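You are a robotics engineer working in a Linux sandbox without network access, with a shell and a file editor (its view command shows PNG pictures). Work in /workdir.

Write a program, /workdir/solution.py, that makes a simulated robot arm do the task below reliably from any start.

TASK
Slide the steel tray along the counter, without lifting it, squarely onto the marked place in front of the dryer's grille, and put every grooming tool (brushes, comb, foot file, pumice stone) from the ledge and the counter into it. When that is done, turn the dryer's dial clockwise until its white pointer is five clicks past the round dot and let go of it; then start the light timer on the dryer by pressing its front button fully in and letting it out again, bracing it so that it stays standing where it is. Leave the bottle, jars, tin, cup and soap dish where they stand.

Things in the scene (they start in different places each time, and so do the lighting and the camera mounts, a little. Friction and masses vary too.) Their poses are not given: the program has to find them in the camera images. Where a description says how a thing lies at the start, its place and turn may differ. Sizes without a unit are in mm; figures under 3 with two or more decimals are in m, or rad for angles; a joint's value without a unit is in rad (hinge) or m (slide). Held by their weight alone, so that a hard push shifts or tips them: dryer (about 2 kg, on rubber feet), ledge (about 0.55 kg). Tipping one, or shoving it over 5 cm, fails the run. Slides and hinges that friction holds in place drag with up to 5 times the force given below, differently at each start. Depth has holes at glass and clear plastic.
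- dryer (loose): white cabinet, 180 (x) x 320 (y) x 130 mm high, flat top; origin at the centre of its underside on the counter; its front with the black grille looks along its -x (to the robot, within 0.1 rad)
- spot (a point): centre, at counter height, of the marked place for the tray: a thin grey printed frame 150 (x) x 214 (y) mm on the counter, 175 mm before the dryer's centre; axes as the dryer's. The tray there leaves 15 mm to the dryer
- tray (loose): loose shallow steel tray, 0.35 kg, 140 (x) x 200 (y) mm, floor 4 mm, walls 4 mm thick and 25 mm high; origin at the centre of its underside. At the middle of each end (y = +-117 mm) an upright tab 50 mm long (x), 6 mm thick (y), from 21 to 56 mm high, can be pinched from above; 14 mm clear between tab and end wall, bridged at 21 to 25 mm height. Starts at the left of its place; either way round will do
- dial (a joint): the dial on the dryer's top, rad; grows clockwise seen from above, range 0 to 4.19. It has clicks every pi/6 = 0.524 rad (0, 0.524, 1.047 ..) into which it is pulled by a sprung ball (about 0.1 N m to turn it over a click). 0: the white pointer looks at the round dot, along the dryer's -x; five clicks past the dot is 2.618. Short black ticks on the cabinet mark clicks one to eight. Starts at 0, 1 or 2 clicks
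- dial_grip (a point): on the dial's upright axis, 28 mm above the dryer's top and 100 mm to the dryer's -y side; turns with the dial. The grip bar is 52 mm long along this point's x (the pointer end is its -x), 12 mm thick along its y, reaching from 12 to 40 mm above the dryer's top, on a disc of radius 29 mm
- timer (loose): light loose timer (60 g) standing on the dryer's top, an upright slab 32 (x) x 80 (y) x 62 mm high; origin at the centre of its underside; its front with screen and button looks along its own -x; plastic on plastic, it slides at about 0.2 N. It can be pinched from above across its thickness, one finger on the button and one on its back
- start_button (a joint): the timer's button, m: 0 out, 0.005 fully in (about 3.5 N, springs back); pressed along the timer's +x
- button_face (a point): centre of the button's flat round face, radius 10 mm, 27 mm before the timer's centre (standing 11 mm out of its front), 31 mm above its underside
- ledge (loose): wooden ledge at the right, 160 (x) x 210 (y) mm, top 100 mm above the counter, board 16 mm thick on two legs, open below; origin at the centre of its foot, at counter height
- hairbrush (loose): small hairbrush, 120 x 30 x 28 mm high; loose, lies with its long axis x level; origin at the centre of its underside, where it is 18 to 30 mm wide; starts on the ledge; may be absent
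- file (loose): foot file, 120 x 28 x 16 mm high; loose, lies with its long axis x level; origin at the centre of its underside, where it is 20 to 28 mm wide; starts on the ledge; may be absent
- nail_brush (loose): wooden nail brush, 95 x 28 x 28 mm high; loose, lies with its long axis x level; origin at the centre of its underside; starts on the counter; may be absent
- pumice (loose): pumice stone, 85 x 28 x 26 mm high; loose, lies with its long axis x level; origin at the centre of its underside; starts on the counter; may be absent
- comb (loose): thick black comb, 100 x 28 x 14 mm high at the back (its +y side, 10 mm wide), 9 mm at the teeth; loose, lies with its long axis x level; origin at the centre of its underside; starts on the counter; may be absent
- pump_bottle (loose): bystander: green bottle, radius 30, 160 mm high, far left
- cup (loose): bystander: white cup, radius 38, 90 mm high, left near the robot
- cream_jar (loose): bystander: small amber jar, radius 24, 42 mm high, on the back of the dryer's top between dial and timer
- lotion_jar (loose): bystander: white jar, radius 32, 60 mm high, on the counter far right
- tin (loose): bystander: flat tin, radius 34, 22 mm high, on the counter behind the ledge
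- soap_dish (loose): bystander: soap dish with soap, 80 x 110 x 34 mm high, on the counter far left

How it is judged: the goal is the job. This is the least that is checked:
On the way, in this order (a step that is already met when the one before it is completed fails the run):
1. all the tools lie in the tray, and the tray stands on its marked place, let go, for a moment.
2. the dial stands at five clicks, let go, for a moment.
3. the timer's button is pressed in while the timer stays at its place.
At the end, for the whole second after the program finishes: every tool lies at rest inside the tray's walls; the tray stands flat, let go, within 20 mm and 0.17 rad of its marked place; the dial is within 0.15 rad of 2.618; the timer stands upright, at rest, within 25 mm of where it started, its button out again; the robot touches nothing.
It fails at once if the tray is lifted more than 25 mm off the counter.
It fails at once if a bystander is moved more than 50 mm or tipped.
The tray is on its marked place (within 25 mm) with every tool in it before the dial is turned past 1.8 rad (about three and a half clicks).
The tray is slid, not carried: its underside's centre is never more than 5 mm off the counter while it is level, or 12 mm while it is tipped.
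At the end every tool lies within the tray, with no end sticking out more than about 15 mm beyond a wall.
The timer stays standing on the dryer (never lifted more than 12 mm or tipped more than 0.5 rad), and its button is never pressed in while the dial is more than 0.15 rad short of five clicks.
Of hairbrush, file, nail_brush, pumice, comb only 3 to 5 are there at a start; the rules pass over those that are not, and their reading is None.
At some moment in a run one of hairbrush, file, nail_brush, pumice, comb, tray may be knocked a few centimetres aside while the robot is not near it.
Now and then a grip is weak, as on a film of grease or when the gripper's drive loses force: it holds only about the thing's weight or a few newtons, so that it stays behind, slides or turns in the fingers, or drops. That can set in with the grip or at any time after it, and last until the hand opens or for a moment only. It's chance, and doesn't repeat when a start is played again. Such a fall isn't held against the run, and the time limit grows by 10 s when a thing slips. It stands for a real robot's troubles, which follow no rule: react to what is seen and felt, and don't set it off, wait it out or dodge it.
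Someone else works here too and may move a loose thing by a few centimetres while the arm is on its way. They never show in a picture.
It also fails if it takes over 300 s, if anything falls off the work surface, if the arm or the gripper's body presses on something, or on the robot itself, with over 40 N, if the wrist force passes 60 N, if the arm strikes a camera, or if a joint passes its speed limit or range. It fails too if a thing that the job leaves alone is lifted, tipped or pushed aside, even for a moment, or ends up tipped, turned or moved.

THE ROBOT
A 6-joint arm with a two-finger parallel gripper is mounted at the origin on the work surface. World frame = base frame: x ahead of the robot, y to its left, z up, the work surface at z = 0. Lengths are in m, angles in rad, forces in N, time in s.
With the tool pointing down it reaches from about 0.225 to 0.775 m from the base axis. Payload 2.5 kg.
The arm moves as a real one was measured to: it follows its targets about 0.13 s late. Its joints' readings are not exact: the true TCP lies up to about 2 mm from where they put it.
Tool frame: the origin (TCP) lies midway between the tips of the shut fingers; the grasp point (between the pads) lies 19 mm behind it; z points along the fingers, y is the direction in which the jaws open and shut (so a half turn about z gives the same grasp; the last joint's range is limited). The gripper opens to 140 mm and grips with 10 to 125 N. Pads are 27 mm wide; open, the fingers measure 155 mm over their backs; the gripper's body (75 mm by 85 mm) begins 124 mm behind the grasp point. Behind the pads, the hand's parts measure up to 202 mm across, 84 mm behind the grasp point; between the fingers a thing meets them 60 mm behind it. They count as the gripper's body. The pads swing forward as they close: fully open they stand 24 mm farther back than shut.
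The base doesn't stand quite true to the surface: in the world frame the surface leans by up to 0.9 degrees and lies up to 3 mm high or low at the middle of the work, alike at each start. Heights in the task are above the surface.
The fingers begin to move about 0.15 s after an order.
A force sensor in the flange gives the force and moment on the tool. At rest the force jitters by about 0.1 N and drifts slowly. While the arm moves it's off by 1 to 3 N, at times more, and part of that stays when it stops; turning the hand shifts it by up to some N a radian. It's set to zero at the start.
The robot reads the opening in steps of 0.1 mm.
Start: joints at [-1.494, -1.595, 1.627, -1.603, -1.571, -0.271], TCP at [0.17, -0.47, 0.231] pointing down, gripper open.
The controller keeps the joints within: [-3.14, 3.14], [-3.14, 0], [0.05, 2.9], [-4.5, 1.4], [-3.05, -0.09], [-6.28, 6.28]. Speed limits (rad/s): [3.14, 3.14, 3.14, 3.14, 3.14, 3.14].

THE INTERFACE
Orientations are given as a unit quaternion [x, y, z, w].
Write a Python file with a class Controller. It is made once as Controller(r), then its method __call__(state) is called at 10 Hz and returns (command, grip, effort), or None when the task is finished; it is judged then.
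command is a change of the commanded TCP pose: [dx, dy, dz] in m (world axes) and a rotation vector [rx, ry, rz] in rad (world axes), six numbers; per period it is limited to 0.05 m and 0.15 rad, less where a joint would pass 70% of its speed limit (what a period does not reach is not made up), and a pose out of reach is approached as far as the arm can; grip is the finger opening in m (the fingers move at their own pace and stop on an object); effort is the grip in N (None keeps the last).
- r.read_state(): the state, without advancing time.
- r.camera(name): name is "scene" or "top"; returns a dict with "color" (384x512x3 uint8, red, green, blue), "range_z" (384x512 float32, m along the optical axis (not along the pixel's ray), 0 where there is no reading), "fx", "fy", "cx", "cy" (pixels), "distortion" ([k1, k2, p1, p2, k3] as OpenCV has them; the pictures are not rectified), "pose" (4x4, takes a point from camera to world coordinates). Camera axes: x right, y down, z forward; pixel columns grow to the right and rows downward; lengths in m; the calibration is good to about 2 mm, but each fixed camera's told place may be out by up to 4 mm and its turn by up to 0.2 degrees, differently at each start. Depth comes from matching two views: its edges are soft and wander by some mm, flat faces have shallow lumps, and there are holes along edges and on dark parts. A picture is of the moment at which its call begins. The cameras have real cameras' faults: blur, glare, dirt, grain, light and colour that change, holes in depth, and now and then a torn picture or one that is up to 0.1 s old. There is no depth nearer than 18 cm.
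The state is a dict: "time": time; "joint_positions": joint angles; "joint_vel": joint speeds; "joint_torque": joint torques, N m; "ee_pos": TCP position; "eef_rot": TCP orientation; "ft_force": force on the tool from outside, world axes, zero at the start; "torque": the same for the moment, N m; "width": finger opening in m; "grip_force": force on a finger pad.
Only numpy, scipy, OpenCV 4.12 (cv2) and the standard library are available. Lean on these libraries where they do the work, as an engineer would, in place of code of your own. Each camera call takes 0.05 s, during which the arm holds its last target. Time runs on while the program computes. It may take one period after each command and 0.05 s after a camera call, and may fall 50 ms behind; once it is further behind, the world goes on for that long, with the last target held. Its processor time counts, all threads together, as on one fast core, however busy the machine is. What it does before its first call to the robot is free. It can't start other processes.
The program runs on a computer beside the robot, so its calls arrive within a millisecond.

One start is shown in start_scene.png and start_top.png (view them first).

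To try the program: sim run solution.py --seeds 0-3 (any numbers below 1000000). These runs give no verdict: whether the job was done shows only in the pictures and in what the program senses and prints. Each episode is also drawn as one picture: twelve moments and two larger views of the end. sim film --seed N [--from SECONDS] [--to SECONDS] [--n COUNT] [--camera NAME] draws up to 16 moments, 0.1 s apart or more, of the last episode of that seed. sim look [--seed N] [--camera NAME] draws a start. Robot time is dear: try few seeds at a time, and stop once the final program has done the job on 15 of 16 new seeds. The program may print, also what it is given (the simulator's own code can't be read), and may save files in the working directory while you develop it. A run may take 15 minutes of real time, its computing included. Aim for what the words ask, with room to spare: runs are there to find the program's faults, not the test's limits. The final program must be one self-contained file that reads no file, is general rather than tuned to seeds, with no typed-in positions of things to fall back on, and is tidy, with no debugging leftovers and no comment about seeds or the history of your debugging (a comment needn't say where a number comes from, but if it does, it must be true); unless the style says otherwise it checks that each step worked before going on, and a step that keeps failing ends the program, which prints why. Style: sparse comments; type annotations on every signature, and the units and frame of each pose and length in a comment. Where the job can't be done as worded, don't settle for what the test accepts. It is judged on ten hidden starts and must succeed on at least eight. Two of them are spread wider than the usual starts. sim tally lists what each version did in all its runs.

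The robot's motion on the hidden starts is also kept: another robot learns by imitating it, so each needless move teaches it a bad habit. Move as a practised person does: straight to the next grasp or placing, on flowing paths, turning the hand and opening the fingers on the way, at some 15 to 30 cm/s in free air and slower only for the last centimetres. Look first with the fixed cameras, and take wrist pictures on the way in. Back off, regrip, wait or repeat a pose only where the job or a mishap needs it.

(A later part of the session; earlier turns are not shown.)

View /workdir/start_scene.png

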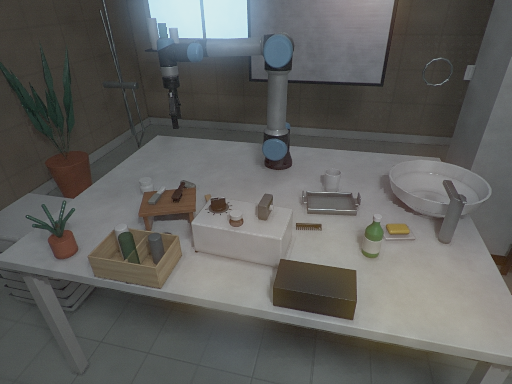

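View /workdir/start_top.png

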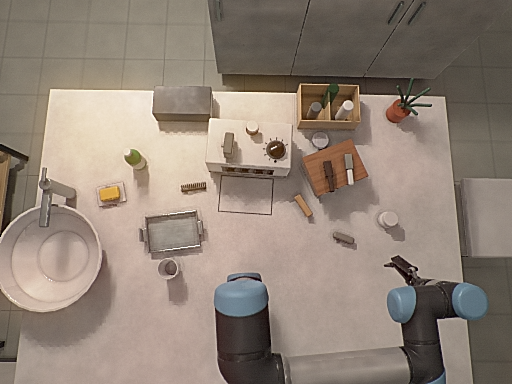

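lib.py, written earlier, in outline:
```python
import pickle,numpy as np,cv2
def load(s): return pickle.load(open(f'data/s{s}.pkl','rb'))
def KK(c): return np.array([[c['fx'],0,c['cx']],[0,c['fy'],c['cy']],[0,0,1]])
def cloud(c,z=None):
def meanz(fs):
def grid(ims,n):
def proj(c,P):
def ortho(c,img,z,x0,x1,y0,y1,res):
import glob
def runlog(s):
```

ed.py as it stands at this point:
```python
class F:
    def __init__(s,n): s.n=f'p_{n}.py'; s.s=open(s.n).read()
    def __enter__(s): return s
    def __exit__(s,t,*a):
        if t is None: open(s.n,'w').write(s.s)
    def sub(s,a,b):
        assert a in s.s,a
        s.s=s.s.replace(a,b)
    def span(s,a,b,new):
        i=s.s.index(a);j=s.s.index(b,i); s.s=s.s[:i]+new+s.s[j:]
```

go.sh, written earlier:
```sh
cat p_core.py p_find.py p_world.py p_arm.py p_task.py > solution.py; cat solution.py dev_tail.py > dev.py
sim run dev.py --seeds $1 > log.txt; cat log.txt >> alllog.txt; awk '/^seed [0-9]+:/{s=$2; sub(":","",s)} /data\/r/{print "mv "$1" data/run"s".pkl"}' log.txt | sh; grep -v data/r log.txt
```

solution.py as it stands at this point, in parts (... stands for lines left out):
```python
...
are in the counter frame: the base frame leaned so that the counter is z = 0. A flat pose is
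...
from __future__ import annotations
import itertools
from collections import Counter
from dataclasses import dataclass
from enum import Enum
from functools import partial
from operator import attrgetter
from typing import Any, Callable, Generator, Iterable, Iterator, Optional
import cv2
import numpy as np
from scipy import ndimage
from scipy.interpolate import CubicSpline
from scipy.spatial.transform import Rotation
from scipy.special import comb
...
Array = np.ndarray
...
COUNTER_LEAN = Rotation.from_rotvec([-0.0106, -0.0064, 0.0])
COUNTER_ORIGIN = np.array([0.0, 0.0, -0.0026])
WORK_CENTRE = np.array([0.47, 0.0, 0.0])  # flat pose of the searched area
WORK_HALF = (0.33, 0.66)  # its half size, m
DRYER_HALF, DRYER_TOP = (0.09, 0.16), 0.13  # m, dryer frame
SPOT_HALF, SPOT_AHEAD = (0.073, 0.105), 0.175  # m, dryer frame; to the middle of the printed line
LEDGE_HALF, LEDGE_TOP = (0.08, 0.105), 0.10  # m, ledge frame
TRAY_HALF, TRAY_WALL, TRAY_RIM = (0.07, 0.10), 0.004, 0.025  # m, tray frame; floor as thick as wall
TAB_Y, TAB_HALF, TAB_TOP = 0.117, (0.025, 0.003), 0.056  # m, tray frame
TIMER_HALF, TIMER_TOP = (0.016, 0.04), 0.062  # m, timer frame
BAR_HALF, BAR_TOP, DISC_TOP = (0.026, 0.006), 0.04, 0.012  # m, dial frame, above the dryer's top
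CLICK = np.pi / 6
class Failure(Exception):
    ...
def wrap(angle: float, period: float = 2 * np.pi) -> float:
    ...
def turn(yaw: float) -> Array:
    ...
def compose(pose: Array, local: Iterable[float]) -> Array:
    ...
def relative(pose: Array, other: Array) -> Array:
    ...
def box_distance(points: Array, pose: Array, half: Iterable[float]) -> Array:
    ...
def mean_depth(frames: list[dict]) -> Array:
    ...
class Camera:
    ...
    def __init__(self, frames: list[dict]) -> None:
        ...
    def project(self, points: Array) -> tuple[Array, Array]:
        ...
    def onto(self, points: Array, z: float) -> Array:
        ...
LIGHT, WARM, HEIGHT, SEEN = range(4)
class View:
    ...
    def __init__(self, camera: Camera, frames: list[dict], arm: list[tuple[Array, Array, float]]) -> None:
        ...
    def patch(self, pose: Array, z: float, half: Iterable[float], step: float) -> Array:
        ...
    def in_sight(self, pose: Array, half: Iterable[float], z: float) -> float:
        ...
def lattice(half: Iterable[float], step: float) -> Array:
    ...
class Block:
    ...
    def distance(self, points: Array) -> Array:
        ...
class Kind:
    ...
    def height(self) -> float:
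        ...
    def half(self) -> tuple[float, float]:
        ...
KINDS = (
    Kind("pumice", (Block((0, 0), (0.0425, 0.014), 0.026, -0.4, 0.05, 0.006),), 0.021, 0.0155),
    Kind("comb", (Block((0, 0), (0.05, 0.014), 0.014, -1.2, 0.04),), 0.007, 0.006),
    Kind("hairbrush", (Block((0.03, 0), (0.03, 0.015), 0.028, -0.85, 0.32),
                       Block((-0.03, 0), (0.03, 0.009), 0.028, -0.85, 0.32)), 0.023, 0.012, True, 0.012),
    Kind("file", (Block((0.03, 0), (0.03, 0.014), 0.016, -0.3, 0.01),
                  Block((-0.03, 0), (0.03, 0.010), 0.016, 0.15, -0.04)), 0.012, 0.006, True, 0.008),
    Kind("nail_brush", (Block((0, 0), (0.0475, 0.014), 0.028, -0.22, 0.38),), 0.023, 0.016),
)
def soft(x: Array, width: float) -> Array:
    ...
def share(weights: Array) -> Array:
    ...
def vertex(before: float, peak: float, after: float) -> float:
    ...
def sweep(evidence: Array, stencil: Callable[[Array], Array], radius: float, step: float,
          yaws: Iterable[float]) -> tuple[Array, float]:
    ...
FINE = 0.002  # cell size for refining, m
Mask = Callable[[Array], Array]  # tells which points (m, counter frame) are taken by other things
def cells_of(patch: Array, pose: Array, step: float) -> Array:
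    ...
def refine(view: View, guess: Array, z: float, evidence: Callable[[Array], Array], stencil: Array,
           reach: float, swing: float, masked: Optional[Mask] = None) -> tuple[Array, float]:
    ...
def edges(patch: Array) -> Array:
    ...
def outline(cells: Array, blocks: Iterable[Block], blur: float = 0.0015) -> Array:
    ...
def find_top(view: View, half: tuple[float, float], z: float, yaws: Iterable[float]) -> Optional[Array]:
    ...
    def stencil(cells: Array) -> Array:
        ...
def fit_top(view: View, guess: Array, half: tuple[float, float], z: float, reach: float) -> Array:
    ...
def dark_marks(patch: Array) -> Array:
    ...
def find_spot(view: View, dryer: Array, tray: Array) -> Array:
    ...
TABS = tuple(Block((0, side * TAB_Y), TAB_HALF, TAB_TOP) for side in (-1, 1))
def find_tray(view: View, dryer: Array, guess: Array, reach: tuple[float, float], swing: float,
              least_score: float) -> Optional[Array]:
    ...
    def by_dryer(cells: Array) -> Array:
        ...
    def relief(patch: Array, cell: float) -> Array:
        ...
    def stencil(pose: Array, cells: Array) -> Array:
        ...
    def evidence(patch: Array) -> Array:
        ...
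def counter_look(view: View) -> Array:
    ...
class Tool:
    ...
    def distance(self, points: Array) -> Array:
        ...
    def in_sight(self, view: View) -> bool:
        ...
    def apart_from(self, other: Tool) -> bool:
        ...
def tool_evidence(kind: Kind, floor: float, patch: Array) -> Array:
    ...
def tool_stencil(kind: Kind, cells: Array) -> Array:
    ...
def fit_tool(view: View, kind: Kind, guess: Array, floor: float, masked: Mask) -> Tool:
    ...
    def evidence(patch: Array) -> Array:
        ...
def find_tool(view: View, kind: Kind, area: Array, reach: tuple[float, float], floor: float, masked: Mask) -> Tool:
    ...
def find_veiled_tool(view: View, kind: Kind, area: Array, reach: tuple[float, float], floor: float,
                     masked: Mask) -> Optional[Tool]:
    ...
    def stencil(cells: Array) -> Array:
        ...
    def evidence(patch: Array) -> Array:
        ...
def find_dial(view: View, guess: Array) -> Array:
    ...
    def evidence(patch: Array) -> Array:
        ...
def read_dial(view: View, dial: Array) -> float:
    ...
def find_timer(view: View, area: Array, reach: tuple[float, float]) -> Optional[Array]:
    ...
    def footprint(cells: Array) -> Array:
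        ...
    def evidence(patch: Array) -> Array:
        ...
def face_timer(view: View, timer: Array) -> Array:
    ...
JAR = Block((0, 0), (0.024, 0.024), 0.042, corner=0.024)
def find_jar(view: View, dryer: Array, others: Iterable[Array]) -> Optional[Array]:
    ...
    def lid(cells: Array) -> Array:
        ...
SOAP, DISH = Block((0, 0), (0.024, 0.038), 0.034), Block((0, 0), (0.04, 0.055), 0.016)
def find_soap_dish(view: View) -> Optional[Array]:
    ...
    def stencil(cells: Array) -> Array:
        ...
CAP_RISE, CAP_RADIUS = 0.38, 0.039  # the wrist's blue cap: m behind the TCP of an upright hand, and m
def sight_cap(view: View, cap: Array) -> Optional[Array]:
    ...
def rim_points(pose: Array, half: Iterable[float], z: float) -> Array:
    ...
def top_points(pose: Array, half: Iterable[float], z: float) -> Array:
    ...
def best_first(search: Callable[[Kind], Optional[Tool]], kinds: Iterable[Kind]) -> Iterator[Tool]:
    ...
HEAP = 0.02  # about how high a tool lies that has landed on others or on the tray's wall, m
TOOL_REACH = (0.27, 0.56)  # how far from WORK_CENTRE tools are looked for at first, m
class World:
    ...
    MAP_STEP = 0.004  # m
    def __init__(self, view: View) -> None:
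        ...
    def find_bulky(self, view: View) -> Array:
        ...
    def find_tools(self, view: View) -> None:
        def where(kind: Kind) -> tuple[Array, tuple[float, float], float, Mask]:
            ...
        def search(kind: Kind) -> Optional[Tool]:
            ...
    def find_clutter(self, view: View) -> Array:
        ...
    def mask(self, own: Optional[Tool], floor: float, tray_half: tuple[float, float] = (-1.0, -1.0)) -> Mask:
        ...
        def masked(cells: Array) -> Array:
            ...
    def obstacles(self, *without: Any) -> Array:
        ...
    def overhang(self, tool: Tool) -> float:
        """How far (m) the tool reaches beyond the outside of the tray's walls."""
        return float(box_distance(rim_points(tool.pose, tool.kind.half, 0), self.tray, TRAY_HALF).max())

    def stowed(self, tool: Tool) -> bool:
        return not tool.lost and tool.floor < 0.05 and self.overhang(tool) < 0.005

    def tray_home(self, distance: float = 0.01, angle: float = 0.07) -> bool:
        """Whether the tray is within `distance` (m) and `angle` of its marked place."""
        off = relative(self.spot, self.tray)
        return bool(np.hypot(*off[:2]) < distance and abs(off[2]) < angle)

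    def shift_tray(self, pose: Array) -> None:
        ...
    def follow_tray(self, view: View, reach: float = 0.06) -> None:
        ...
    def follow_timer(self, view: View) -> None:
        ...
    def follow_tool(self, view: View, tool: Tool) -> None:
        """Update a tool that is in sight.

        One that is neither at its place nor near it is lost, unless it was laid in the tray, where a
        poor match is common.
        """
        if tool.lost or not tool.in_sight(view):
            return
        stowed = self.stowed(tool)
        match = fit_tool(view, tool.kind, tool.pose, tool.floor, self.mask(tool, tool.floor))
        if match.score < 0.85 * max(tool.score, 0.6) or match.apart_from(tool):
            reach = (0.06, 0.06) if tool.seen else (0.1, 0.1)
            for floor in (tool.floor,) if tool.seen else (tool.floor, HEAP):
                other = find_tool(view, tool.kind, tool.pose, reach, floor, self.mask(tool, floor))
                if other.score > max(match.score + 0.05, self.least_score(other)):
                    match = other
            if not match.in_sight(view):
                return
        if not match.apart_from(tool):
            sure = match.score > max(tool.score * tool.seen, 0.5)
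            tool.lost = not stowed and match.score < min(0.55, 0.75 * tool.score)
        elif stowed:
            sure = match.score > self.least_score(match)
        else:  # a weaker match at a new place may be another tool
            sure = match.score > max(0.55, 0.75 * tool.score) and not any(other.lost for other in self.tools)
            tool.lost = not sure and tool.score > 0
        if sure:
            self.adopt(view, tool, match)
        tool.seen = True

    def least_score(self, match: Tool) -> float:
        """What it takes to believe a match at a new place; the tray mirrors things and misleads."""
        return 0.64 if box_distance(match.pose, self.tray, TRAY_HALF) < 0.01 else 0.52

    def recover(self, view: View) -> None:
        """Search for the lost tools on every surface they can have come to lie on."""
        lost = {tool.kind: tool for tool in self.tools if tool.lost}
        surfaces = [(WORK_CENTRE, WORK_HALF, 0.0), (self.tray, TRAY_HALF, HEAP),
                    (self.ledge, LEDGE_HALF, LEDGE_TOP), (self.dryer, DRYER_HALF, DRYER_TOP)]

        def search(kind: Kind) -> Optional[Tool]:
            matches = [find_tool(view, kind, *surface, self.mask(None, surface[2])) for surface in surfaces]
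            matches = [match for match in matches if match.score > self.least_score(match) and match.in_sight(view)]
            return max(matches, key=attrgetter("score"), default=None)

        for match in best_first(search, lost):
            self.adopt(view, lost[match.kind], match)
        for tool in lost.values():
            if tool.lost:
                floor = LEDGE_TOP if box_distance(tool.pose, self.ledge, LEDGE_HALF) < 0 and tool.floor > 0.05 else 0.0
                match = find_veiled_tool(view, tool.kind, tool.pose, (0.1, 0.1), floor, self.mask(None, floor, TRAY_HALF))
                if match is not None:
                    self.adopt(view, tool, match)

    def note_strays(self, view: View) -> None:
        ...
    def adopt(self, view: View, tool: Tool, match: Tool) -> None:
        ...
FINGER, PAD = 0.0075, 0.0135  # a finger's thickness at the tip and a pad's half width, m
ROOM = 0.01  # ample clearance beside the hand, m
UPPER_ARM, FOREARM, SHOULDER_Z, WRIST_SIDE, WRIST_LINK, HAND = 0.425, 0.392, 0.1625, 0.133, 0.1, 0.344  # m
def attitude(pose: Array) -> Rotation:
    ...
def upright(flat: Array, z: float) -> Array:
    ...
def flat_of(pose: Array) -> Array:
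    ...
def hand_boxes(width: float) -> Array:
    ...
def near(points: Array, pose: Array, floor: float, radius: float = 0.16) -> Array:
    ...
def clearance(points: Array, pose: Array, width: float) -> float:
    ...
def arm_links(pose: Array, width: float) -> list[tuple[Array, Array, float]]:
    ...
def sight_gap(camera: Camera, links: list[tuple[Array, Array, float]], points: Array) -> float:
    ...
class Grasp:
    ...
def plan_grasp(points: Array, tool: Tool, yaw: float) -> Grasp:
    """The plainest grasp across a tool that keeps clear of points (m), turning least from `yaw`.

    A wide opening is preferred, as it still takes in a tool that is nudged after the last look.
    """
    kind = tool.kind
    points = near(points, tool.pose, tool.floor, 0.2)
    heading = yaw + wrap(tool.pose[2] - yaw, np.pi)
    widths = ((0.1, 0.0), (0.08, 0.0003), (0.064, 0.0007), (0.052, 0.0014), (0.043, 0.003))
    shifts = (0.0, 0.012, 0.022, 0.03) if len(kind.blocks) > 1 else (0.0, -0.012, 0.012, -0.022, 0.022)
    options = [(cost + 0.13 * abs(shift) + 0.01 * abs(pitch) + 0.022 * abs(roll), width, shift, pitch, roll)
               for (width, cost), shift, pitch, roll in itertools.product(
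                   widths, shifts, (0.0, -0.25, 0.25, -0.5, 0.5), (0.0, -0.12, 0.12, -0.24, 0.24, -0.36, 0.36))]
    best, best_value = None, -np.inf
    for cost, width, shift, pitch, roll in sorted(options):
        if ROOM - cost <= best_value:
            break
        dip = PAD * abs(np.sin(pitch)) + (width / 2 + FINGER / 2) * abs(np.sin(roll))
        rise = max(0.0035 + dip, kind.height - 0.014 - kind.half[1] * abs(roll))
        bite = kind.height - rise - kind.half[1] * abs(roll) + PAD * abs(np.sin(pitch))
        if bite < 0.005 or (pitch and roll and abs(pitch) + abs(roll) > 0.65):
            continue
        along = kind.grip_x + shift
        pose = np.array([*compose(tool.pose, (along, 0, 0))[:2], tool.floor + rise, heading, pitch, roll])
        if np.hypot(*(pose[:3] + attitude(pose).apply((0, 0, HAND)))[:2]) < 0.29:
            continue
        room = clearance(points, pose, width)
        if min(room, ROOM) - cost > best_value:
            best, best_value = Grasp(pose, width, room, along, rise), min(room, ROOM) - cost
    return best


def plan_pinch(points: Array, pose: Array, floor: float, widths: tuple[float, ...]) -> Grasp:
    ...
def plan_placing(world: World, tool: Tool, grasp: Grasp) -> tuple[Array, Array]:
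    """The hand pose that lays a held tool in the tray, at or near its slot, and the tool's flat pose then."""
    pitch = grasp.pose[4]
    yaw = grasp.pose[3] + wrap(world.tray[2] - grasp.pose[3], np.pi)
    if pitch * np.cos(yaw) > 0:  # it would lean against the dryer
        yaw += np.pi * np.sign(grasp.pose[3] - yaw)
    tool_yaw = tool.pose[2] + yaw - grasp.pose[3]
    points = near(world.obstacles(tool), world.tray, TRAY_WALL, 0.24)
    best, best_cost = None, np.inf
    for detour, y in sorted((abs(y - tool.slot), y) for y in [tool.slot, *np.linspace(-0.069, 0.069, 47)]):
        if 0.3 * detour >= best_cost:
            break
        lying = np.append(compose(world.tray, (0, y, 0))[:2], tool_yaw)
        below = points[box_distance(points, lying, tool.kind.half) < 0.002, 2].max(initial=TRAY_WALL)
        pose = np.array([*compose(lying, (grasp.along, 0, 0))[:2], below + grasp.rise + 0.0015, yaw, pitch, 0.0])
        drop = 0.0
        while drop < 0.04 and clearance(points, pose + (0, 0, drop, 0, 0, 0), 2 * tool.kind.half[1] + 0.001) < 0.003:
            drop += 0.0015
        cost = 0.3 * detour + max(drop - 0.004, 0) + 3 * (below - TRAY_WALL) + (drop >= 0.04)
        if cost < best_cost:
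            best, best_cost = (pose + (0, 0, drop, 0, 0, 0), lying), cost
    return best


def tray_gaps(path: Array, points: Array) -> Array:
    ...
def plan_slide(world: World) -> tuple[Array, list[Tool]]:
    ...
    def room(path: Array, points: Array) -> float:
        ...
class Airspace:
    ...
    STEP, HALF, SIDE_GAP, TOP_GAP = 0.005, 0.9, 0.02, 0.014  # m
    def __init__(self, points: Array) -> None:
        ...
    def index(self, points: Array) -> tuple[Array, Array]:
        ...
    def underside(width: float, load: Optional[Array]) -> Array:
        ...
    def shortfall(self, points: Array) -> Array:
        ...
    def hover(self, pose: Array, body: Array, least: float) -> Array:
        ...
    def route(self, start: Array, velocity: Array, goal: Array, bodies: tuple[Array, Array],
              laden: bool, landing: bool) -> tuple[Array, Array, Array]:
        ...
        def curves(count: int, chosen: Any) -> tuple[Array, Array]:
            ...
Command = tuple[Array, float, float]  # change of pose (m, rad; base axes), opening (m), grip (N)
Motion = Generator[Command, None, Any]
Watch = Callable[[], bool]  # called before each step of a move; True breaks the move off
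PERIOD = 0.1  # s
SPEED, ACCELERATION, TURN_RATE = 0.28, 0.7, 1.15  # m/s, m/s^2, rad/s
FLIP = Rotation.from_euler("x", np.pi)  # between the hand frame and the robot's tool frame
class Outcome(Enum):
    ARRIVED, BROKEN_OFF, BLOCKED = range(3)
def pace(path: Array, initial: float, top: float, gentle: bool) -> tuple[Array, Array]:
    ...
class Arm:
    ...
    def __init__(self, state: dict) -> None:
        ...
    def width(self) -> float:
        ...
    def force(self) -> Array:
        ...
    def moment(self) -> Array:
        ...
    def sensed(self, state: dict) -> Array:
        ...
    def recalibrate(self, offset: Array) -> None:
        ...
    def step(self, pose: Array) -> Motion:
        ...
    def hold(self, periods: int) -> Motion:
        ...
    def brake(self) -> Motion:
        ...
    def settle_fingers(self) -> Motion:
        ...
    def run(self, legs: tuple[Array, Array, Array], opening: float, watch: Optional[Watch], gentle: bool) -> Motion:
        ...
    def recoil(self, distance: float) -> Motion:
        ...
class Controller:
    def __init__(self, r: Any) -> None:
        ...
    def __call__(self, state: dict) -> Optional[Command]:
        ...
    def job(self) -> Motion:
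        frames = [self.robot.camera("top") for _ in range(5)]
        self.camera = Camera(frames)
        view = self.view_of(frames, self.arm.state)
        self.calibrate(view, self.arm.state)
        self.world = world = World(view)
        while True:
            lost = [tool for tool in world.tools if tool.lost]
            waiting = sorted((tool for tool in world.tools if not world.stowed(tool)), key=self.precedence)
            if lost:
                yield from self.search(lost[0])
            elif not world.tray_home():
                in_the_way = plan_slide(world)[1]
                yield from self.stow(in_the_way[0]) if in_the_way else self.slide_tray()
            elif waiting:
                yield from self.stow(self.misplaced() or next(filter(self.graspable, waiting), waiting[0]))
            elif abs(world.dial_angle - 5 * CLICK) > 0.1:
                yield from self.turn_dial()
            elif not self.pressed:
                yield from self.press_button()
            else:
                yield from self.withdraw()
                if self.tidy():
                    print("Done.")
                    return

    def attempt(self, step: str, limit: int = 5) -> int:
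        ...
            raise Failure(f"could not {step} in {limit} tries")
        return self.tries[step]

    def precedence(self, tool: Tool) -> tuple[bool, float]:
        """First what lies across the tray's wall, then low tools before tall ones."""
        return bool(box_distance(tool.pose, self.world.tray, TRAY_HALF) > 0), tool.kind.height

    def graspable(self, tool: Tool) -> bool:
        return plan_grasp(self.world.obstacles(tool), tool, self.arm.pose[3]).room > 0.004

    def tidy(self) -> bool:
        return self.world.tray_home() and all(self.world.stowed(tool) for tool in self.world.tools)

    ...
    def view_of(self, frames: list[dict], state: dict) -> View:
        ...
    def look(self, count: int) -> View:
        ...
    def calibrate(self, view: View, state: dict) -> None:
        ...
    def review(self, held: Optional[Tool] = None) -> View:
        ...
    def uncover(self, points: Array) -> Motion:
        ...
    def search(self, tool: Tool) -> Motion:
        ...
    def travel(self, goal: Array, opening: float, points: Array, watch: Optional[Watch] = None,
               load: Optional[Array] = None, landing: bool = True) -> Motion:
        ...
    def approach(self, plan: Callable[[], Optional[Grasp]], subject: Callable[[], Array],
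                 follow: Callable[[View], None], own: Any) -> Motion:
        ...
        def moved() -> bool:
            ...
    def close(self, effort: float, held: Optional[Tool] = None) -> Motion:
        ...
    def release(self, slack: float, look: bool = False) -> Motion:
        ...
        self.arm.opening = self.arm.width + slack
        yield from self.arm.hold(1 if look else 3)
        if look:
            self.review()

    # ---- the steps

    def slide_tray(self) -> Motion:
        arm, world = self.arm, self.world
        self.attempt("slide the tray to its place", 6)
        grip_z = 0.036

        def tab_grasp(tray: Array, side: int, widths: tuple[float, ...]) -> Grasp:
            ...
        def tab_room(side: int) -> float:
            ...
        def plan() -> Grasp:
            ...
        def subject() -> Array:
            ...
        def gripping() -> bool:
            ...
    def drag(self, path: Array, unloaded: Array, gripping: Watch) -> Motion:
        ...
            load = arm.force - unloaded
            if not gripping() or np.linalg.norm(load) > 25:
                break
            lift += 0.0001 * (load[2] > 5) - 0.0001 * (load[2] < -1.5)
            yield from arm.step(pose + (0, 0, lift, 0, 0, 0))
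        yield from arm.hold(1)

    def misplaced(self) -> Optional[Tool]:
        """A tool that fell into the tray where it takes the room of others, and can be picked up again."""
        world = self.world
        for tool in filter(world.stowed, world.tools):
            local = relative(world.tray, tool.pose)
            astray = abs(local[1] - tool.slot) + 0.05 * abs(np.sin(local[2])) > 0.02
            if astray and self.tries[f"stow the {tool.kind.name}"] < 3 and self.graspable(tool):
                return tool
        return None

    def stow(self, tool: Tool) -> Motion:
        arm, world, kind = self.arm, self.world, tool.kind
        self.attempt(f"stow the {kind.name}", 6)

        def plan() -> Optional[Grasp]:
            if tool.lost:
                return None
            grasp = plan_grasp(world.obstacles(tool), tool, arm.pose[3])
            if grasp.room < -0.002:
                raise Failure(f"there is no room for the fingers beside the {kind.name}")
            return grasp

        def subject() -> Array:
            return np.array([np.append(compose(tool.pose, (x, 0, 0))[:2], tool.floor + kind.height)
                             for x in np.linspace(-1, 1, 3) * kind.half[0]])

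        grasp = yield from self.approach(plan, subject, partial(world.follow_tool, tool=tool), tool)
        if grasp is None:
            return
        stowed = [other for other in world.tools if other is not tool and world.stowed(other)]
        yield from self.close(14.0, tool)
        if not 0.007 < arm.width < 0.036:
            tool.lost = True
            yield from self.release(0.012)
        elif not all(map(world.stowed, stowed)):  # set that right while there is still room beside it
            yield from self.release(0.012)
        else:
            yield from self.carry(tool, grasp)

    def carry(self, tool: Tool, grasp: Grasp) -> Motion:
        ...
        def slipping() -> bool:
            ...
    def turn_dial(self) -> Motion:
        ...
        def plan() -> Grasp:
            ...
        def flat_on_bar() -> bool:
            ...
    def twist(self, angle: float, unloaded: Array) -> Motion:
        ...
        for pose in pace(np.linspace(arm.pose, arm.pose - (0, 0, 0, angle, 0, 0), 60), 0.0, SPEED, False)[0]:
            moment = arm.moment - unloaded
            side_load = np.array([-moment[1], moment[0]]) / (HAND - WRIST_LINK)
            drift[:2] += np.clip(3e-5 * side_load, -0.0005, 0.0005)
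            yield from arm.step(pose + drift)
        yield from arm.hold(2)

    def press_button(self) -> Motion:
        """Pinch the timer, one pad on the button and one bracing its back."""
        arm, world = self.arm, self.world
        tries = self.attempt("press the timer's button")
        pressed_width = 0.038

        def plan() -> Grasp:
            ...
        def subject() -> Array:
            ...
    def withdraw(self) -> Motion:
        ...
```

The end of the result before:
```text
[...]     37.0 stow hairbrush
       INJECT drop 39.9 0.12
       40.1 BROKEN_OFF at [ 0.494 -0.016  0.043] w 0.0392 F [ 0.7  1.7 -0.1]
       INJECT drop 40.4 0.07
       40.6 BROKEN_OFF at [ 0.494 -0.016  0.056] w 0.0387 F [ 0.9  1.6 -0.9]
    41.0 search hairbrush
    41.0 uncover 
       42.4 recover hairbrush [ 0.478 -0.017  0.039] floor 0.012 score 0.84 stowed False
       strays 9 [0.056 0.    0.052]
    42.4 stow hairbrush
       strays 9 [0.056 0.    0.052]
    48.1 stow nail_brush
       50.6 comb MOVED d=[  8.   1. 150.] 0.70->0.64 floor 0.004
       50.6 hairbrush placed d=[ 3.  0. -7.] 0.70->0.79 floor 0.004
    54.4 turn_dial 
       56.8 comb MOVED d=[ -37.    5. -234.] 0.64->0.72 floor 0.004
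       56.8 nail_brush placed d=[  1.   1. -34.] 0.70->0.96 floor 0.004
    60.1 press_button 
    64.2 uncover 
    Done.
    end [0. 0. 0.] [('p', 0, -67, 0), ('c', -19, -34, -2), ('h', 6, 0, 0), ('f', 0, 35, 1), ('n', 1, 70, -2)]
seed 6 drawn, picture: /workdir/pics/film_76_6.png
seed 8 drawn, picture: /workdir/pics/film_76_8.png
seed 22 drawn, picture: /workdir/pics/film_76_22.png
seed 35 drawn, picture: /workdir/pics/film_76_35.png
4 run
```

```bash
cd /workdir; cat > v5.py <<'E'
from lib import *
import sys
exec(open('solution.py').read())
o=[]
for a in sys.argv[1:]:
    s,t=a.split(':');V=runviews(s); c=Camera(V[0][1])
    st,fr,pose,tools,tray=min(V,key=lambda v:abs(v[0]['time']-float(t)))
    im=np.mean([f['color'] for f in fr],0).astype(np.uint8)[...,::-1]; im=np.clip(im*(170/np.median(im[200:260,150:200])),0,255).astype(np.uint8)
    im=ortho(fr[0],im,.02,.33,.68,-.38,.17,.0009); o.append(cv2.putText(im,a,(5,25),0,.8,(0,0,255),2))
cv2.imwrite('a.png',grid(o,3))
E
python3 v5.py 22:25.7 35:36.2 35:56.8 6:23.9 6:59.7 8:55
```

View /workdir/a.png

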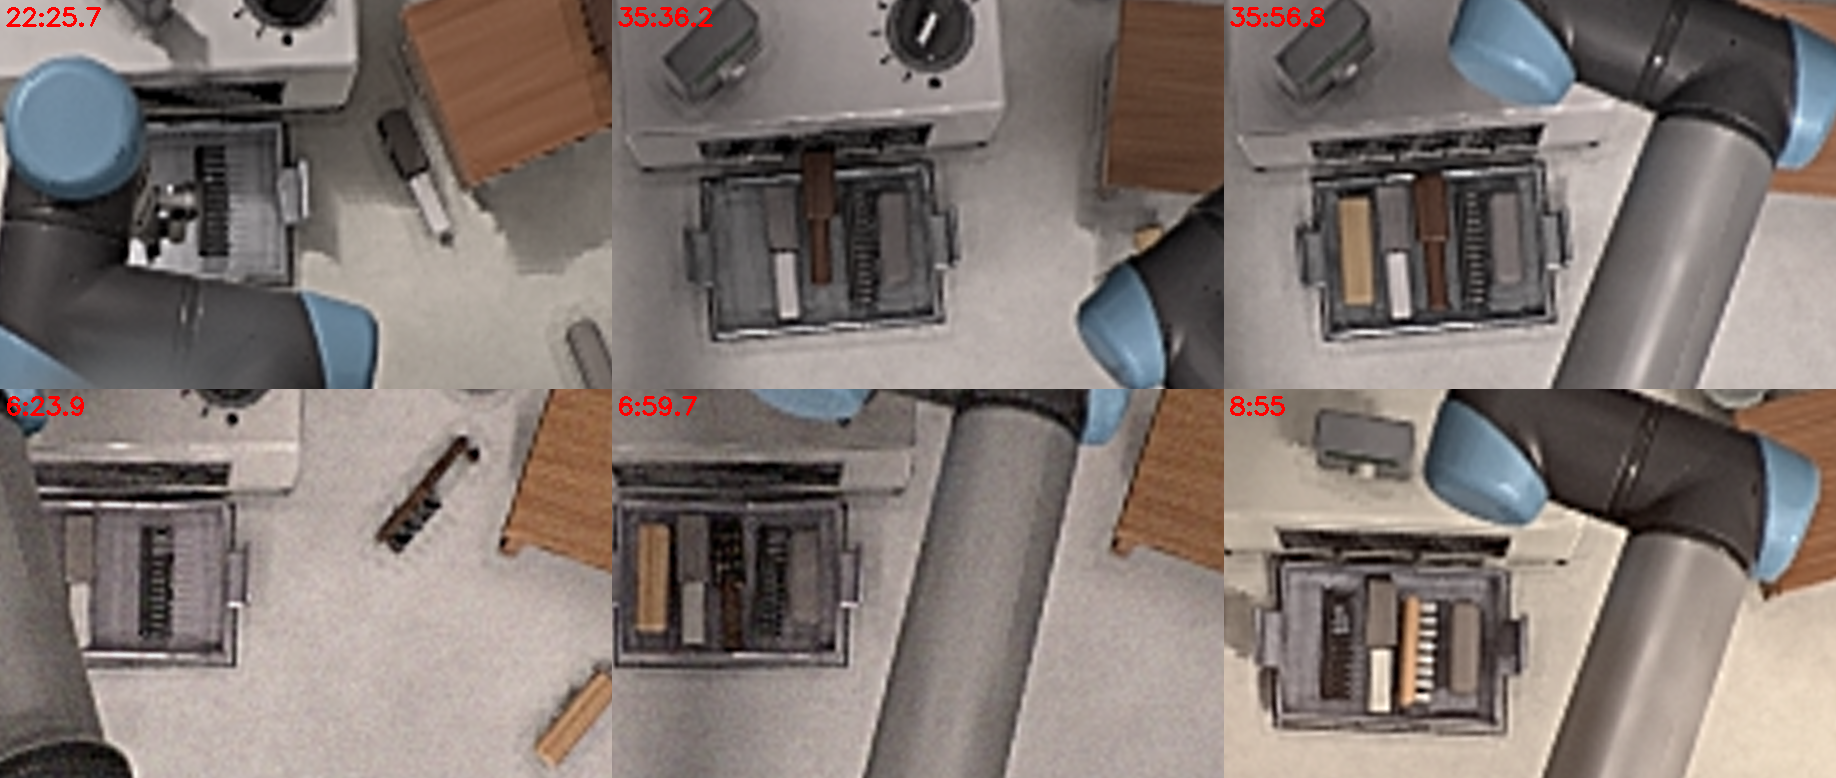

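```bash
cd /workdir; python3 - <<'E'
from ed import F
with F('arm') as f:
    f.sub("    shifts = (0.0, 0.012, 0.022, 0.03) if len(kind.blocks) > 1 else (0.0, -0.012, 0.012, -0.022, 0.022)\n",
          "    end = kind.half[0] - 0.012\n    shifts = (0.0, 0.012, 0.024, 0.036, -0.04, -0.056) if len(kind.blocks) > 1 else (0.0, -0.012, 0.012, -0.022, 0.022, -end, end)\n")
    f.sub("(0.0, -0.25, 0.25, -0.5, 0.5)","(0.0, -0.25, 0.25, -0.5, 0.5, -0.62, 0.62)")
    f.sub('''    if pitch * np.cos(yaw) > 0:  # it would lean against the dryer
''','''    if (0.15 * pitch + grasp.along * np.cos(tool.pose[2] - grasp.pose[3])) * np.cos(yaw) > 0.025:  # too near the dryer
''')
with F('world') as f:
    f.sub("other.score > max(match.score + 0.05, self.least_score(other))","other.score > match.score + (0.12 if stowed else 0.05) and self.credible(view, other)")
    f.sub("            sure = match.score > self.least_score(match)\n","            sure = match.score > tool.score * tool.seen - 0.03 and self.credible(view, match)\n            sure |= match is not fitted\n")
    f.sub("match = fit_tool(view, tool.kind, tool.pose, tool.floor, self.mask(tool, tool.floor))","match = fitted = fit_tool(view, tool.kind, tool.pose, tool.floor, self.mask(tool, tool.floor))")
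    f.span("    def least_score","    def recover",'''    def credible(self, view: View, match: Tool) -> bool:
        """Whether to believe a match at a new place; the tray mirrors things and misleads."""
        if box_distance(match.pose, self.tray, TRAY_HALF) > 0.01:
            return match.score > 0.52
        patch = view.patch(match.pose, TRAY_RIM, match.kind.half, FINE)
        beyond = box_distance(cells_of(patch, match.pose, FINE), self.tray, TRAY_HALF)
        on_wall = patch[np.abs(beyond + 0.002) < 0.006, HEIGHT]
        return match.score > 0.64 and (beyond.max() < -0.001 or np.percentile(on_wall, 75) > 0.022)

''')
    f.sub("match.score > self.least_score(match) and match.in_sight(view)","self.credible(view, match) and match.in_sight(view)")
    f.sub('''    def tray_home(''','''    def free_places(self) -> int:
        """How many more tools fit across the tray between those that lie in it."""
        edge = TRAY_HALF[1] - TRAY_WALL - 0.009
        spans = [(rim_points(relative(self.tray, tool.pose), tool.kind.half, 0)[:, 1]) for tool in filter(self.stowed, self.tools)]
        places, start = 0, -edge
        for low, high in sorted([(span.min(), span.max()) for span in spans] + [(edge, edge)]):
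            places, start = places + int(max(low - start, 0) / 0.033), max(start, high)
        return places

    def tray_home(''')
with F('task') as f:
    f.sub("self.close(14.0, tool)","self.close(11.0, tool)")
    f.sub("self.misplaced() or next(filter(self.graspable, waiting), waiting[0]))","self.next_tool(waiting))")
    f.span("    def misplaced","    def stow(",'''    def next_tool(self, waiting: list[Tool]) -> Tool:
        """The first waiting tool with room for the fingers, unless one in the tray takes the others' places."""
        world, astray = self.world, []
        if world.free_places() < len(waiting):
            for tool in filter(world.stowed, world.tools):
                _, y, yaw = relative(world.tray, tool.pose)
                if abs(y - tool.slot) + 0.05 * abs(np.sin(yaw)) > 0.015 and self.tries[f"stow the {tool.kind.name}"] < 4:
                    astray.append(tool)
        for tool in astray + waiting:
            if plan_grasp(world.obstacles(tool), tool, self.arm.pose[3]).room > 0.004:
                return tool
        return waiting[0]

''')
    f.span("    def graspable","    def tidy","")
E
cat > inj2.py <<'E'


rng=np.random.default_rng(int.from_bytes(os.urandom(4),'little'))
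_D=Controller
class Controller(_D):
    done=None; k=0
    def __call__(s,st):
        o=super().__call__(st)
        if s.done is None: s.done={'slide_tray':int(rng.integers(5,16)),'turn_dial':int(rng.integers(6,18)),'press_button':0}; s.cnt=Counter(); print(s.done)
        if o is not None and s.phase in s.done and (s.cnt[s.phase] or st['grip_force']>2 or (s.phase=='press_button' and .039<st['width']<.047)):
            s.cnt[s.phase]+=1; n=s.cnt[s.phase]-s.done[s.phase]
            if n==1: print('   INJECT',s.phase,round(st['time'],1))
            if s.phase=='slide_tray' and 0<n<4: o=(o[0],.04,o[2])
            if s.phase=='turn_dial' and 0<n<40 and o[1]==0: o=(o[0],.036,o[2])
            if s.phase=='press_button' and 0<n<12 and o[1]<.042: o=(o[0],.042,o[2])
        return o
E
sh go.sh 22 inj.py; sh go.sh 25,50,39 inj2.py
```

```text
seed 22: ran (51.07 s, 0.87 s of it while the program computed)
  peaks (forces smoothed over 0.04 s; joint_speed as a share of its limit): {'wrist_N': 5.32, 'joint_speed': 0.36}
  printed:
    0.0 slide_tray 
    7.9 stow comb
    15.1 stow file
       17.7 comb placed d=[ 2.  2. -9.] 0.70->0.88 floor 0.004
    20.6 stow pumice
       23.8 file placed d=[ -2.   0. -23.] 0.70->0.69 floor 0.004
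    26.9 stow hairbrush
       29.5 pumice placed d=[-5.  4. 12.] 0.70->0.75 floor 0.004
    32.7 stow nail_brush
       35.9 hairbrush placed d=[-1. -0. -1.] 0.70->0.85 floor 0.004
    39.8 turn_dial 
       42.5 nail_brush placed d=[-4. -0. 56.] 0.70->0.96 floor 0.004
    45.2 press_button 
    48.6 uncover 
    Done.
    end [0. 0. 0.] [('p', -5, -65, 1), ('c', 2, -33, -1), ('h', -1, 0, 0), ('f', -2, 35, -1), ('n', -4, 69, 3)]
seed 22 drawn, picture: /workdir/pics/film_77_22.png
1 run
seed 25: ran (61.54 s, 1.49 s of it while the program computed)
  peaks (forces smoothed over 0.04 s; joint_speed as a share of its limit): {'wrist_N': 27.16, 'joint_speed': 0.47}
  printed:
    0.0 stow comb
    {'slide_tray': 15, 'turn_dial': 16, 'press_button': 0}
    8.4 slide_tray 
       INJECT slide_tray 12.1
    12.7 uncover 
    14.2 stow file
       15.4 comb placed d=[ -4.   8. -21.] 0.70->0.88 floor 0.004
    18.5 stow pumice
       20.6 pumice MOVED d=[-8. -0. 26.] 0.76->0.65 floor 0.000
       20.6 BROKEN_OFF at [ 0.348 -0.196  0.084] w 0.0520 F [ 0.3  1.4 -0. ]
       21.8 file placed d=[-1. -1.  4.] 0.70->0.79 floor 0.004
       24.7 BLOCKED at [0.464 0.012 0.03 ] w 0.0274 F [-0.   1.5 -2.9]
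    25.1 stow hairbrush
       27.7 TRAY d=[-5.  8. 55.] off=[-9. 12. 56.]
       27.7 pumice placed d=[  8.   8. -34.] 0.70->0.85 floor 0.004
       27.7 file MOVED d=[ 6. -8. 26.] 0.79->0.77 floor 0.004
    31.1 slide_tray 
       33.2 hairbrush placed d=[ 3.  2. 40.] 0.70->0.87 floor 0.004
    34.4 stow nail_brush
       41.6 BLOCKED at [0.497 0.103 0.043] w 0.0270 F [1.8 0.5 5.7]
    42.0 turn_dial 
       45.2 nail_brush placed d=[-2.  2. -5.] 0.70->1.03 floor 0.020
       INJECT turn_dial 47.3
    48.1 uncover 
    49.6 press_button 
       INJECT press_button 53.3
    54.2 uncover 
    55.8 press_button 
    59.1 uncover 
    Done.
    end [0. 0. 0.] [('p', -8, -77, 177), ('c', -4, -26, -1), ('h', -3, 59, -178), ('f', 5, 25, -1), ('n', 2, 25, 179)]
seed 50: ran (60.68 s, 1.23 s of it while the program computed)
  peaks (forces smoothed over 0.04 s; joint_speed as a share of its limit): {'wrist_N': 5.86, 'joint_speed': 0.36}
  printed:
    0.0 slide_tray 
    {'slide_tray': 12, 'turn_dial': 9, 'press_button': 0}
       INJECT slide_tray 7.0
    7.7 uncover 
       9.2 TRAY d=[-12.  16.   1.] off=[-56. 110.  26.]
    9.2 slide_tray 
    13.0 stow comb
    20.4 stow file
       23.2 comb placed d=[ -0.   1. -12.] 0.70->0.83 floor 0.004
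    26.2 stow hairbrush
       28.8 file placed d=[-4.  1. 11.] 0.70->0.68 floor 0.004
    31.5 stow nail_brush
       34.5 hairbrush placed d=[-3.  0. 18.] 0.70->1.02 floor 0.004
    38.1 turn_dial 
       40.5 nail_brush placed d=[ 3.  0. 41.] 0.70->0.96 floor 0.004
       INJECT turn_dial 41.7
    44.1 uncover 
    45.6 turn_dial 
    49.4 press_button 
       INJECT press_button 52.3
    53.2 uncover 
    54.8 press_button 
    58.1 uncover 
    Done.
    end [0. 7. 0.] [('c', 0, -65, 0), ('h', -3, -22, 0), ('f', -3, 22, 0), ('n', -3, 65, -178)]
seed 39: ran (62.22 s, 1.27 s of it while the program computed)
  peaks (forces smoothed over 0.04 s; joint_speed as a share of its limit): {'wrist_N': 6.23, 'joint_speed': 0.37}
  printed:
    0.0 slide_tray 
    {'slide_tray': 15, 'turn_dial': 12, 'press_button': 0}
       INJECT slide_tray 6.2
    6.8 uncover 
       8.1 TRAY d=[ 0. 11. -5.] off=[-0. 17. -8.]
    8.1 slide_tray 
    10.9 stow comb
    17.6 stow file
       20.1 comb placed d=[ 0. -2. 32.] 0.70->0.63 floor 0.004
    23.1 stow pumice
       26.8 file placed d=[ -0.  -1. -12.] 0.70->0.58 floor 0.004
    30.5 stow hairbrush
       33.0 pumice placed d=[-5.  3. 32.] 0.70->0.59 floor 0.004
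    36.2 turn_dial 
       38.5 hairbrush placed d=[-1.  1. -9.] 0.70->0.66 floor 0.004
       INJECT turn_dial 40.0
    41.7 uncover 
    43.2 turn_dial 
    45.9 uncover 
    47.4 turn_dial 
    51.0 press_button 
       INJECT press_button 54.2
    55.1 uncover 
    56.5 press_button 
    59.8 uncover 
    Done.
    end [0. 0. 0.] [('p', -5, -63, 0), ('c', 0, -20, -177), ('h', -1, 22, 0), ('f', -1, 65, 0)]
seed 25 drawn, picture: /workdir/pics/film_80_25.png
seed 39 drawn, picture: /workdir/pics/film_80_39.png
seed 50 drawn, picture: /workdir/pics/film_80_50.png
3 run
```

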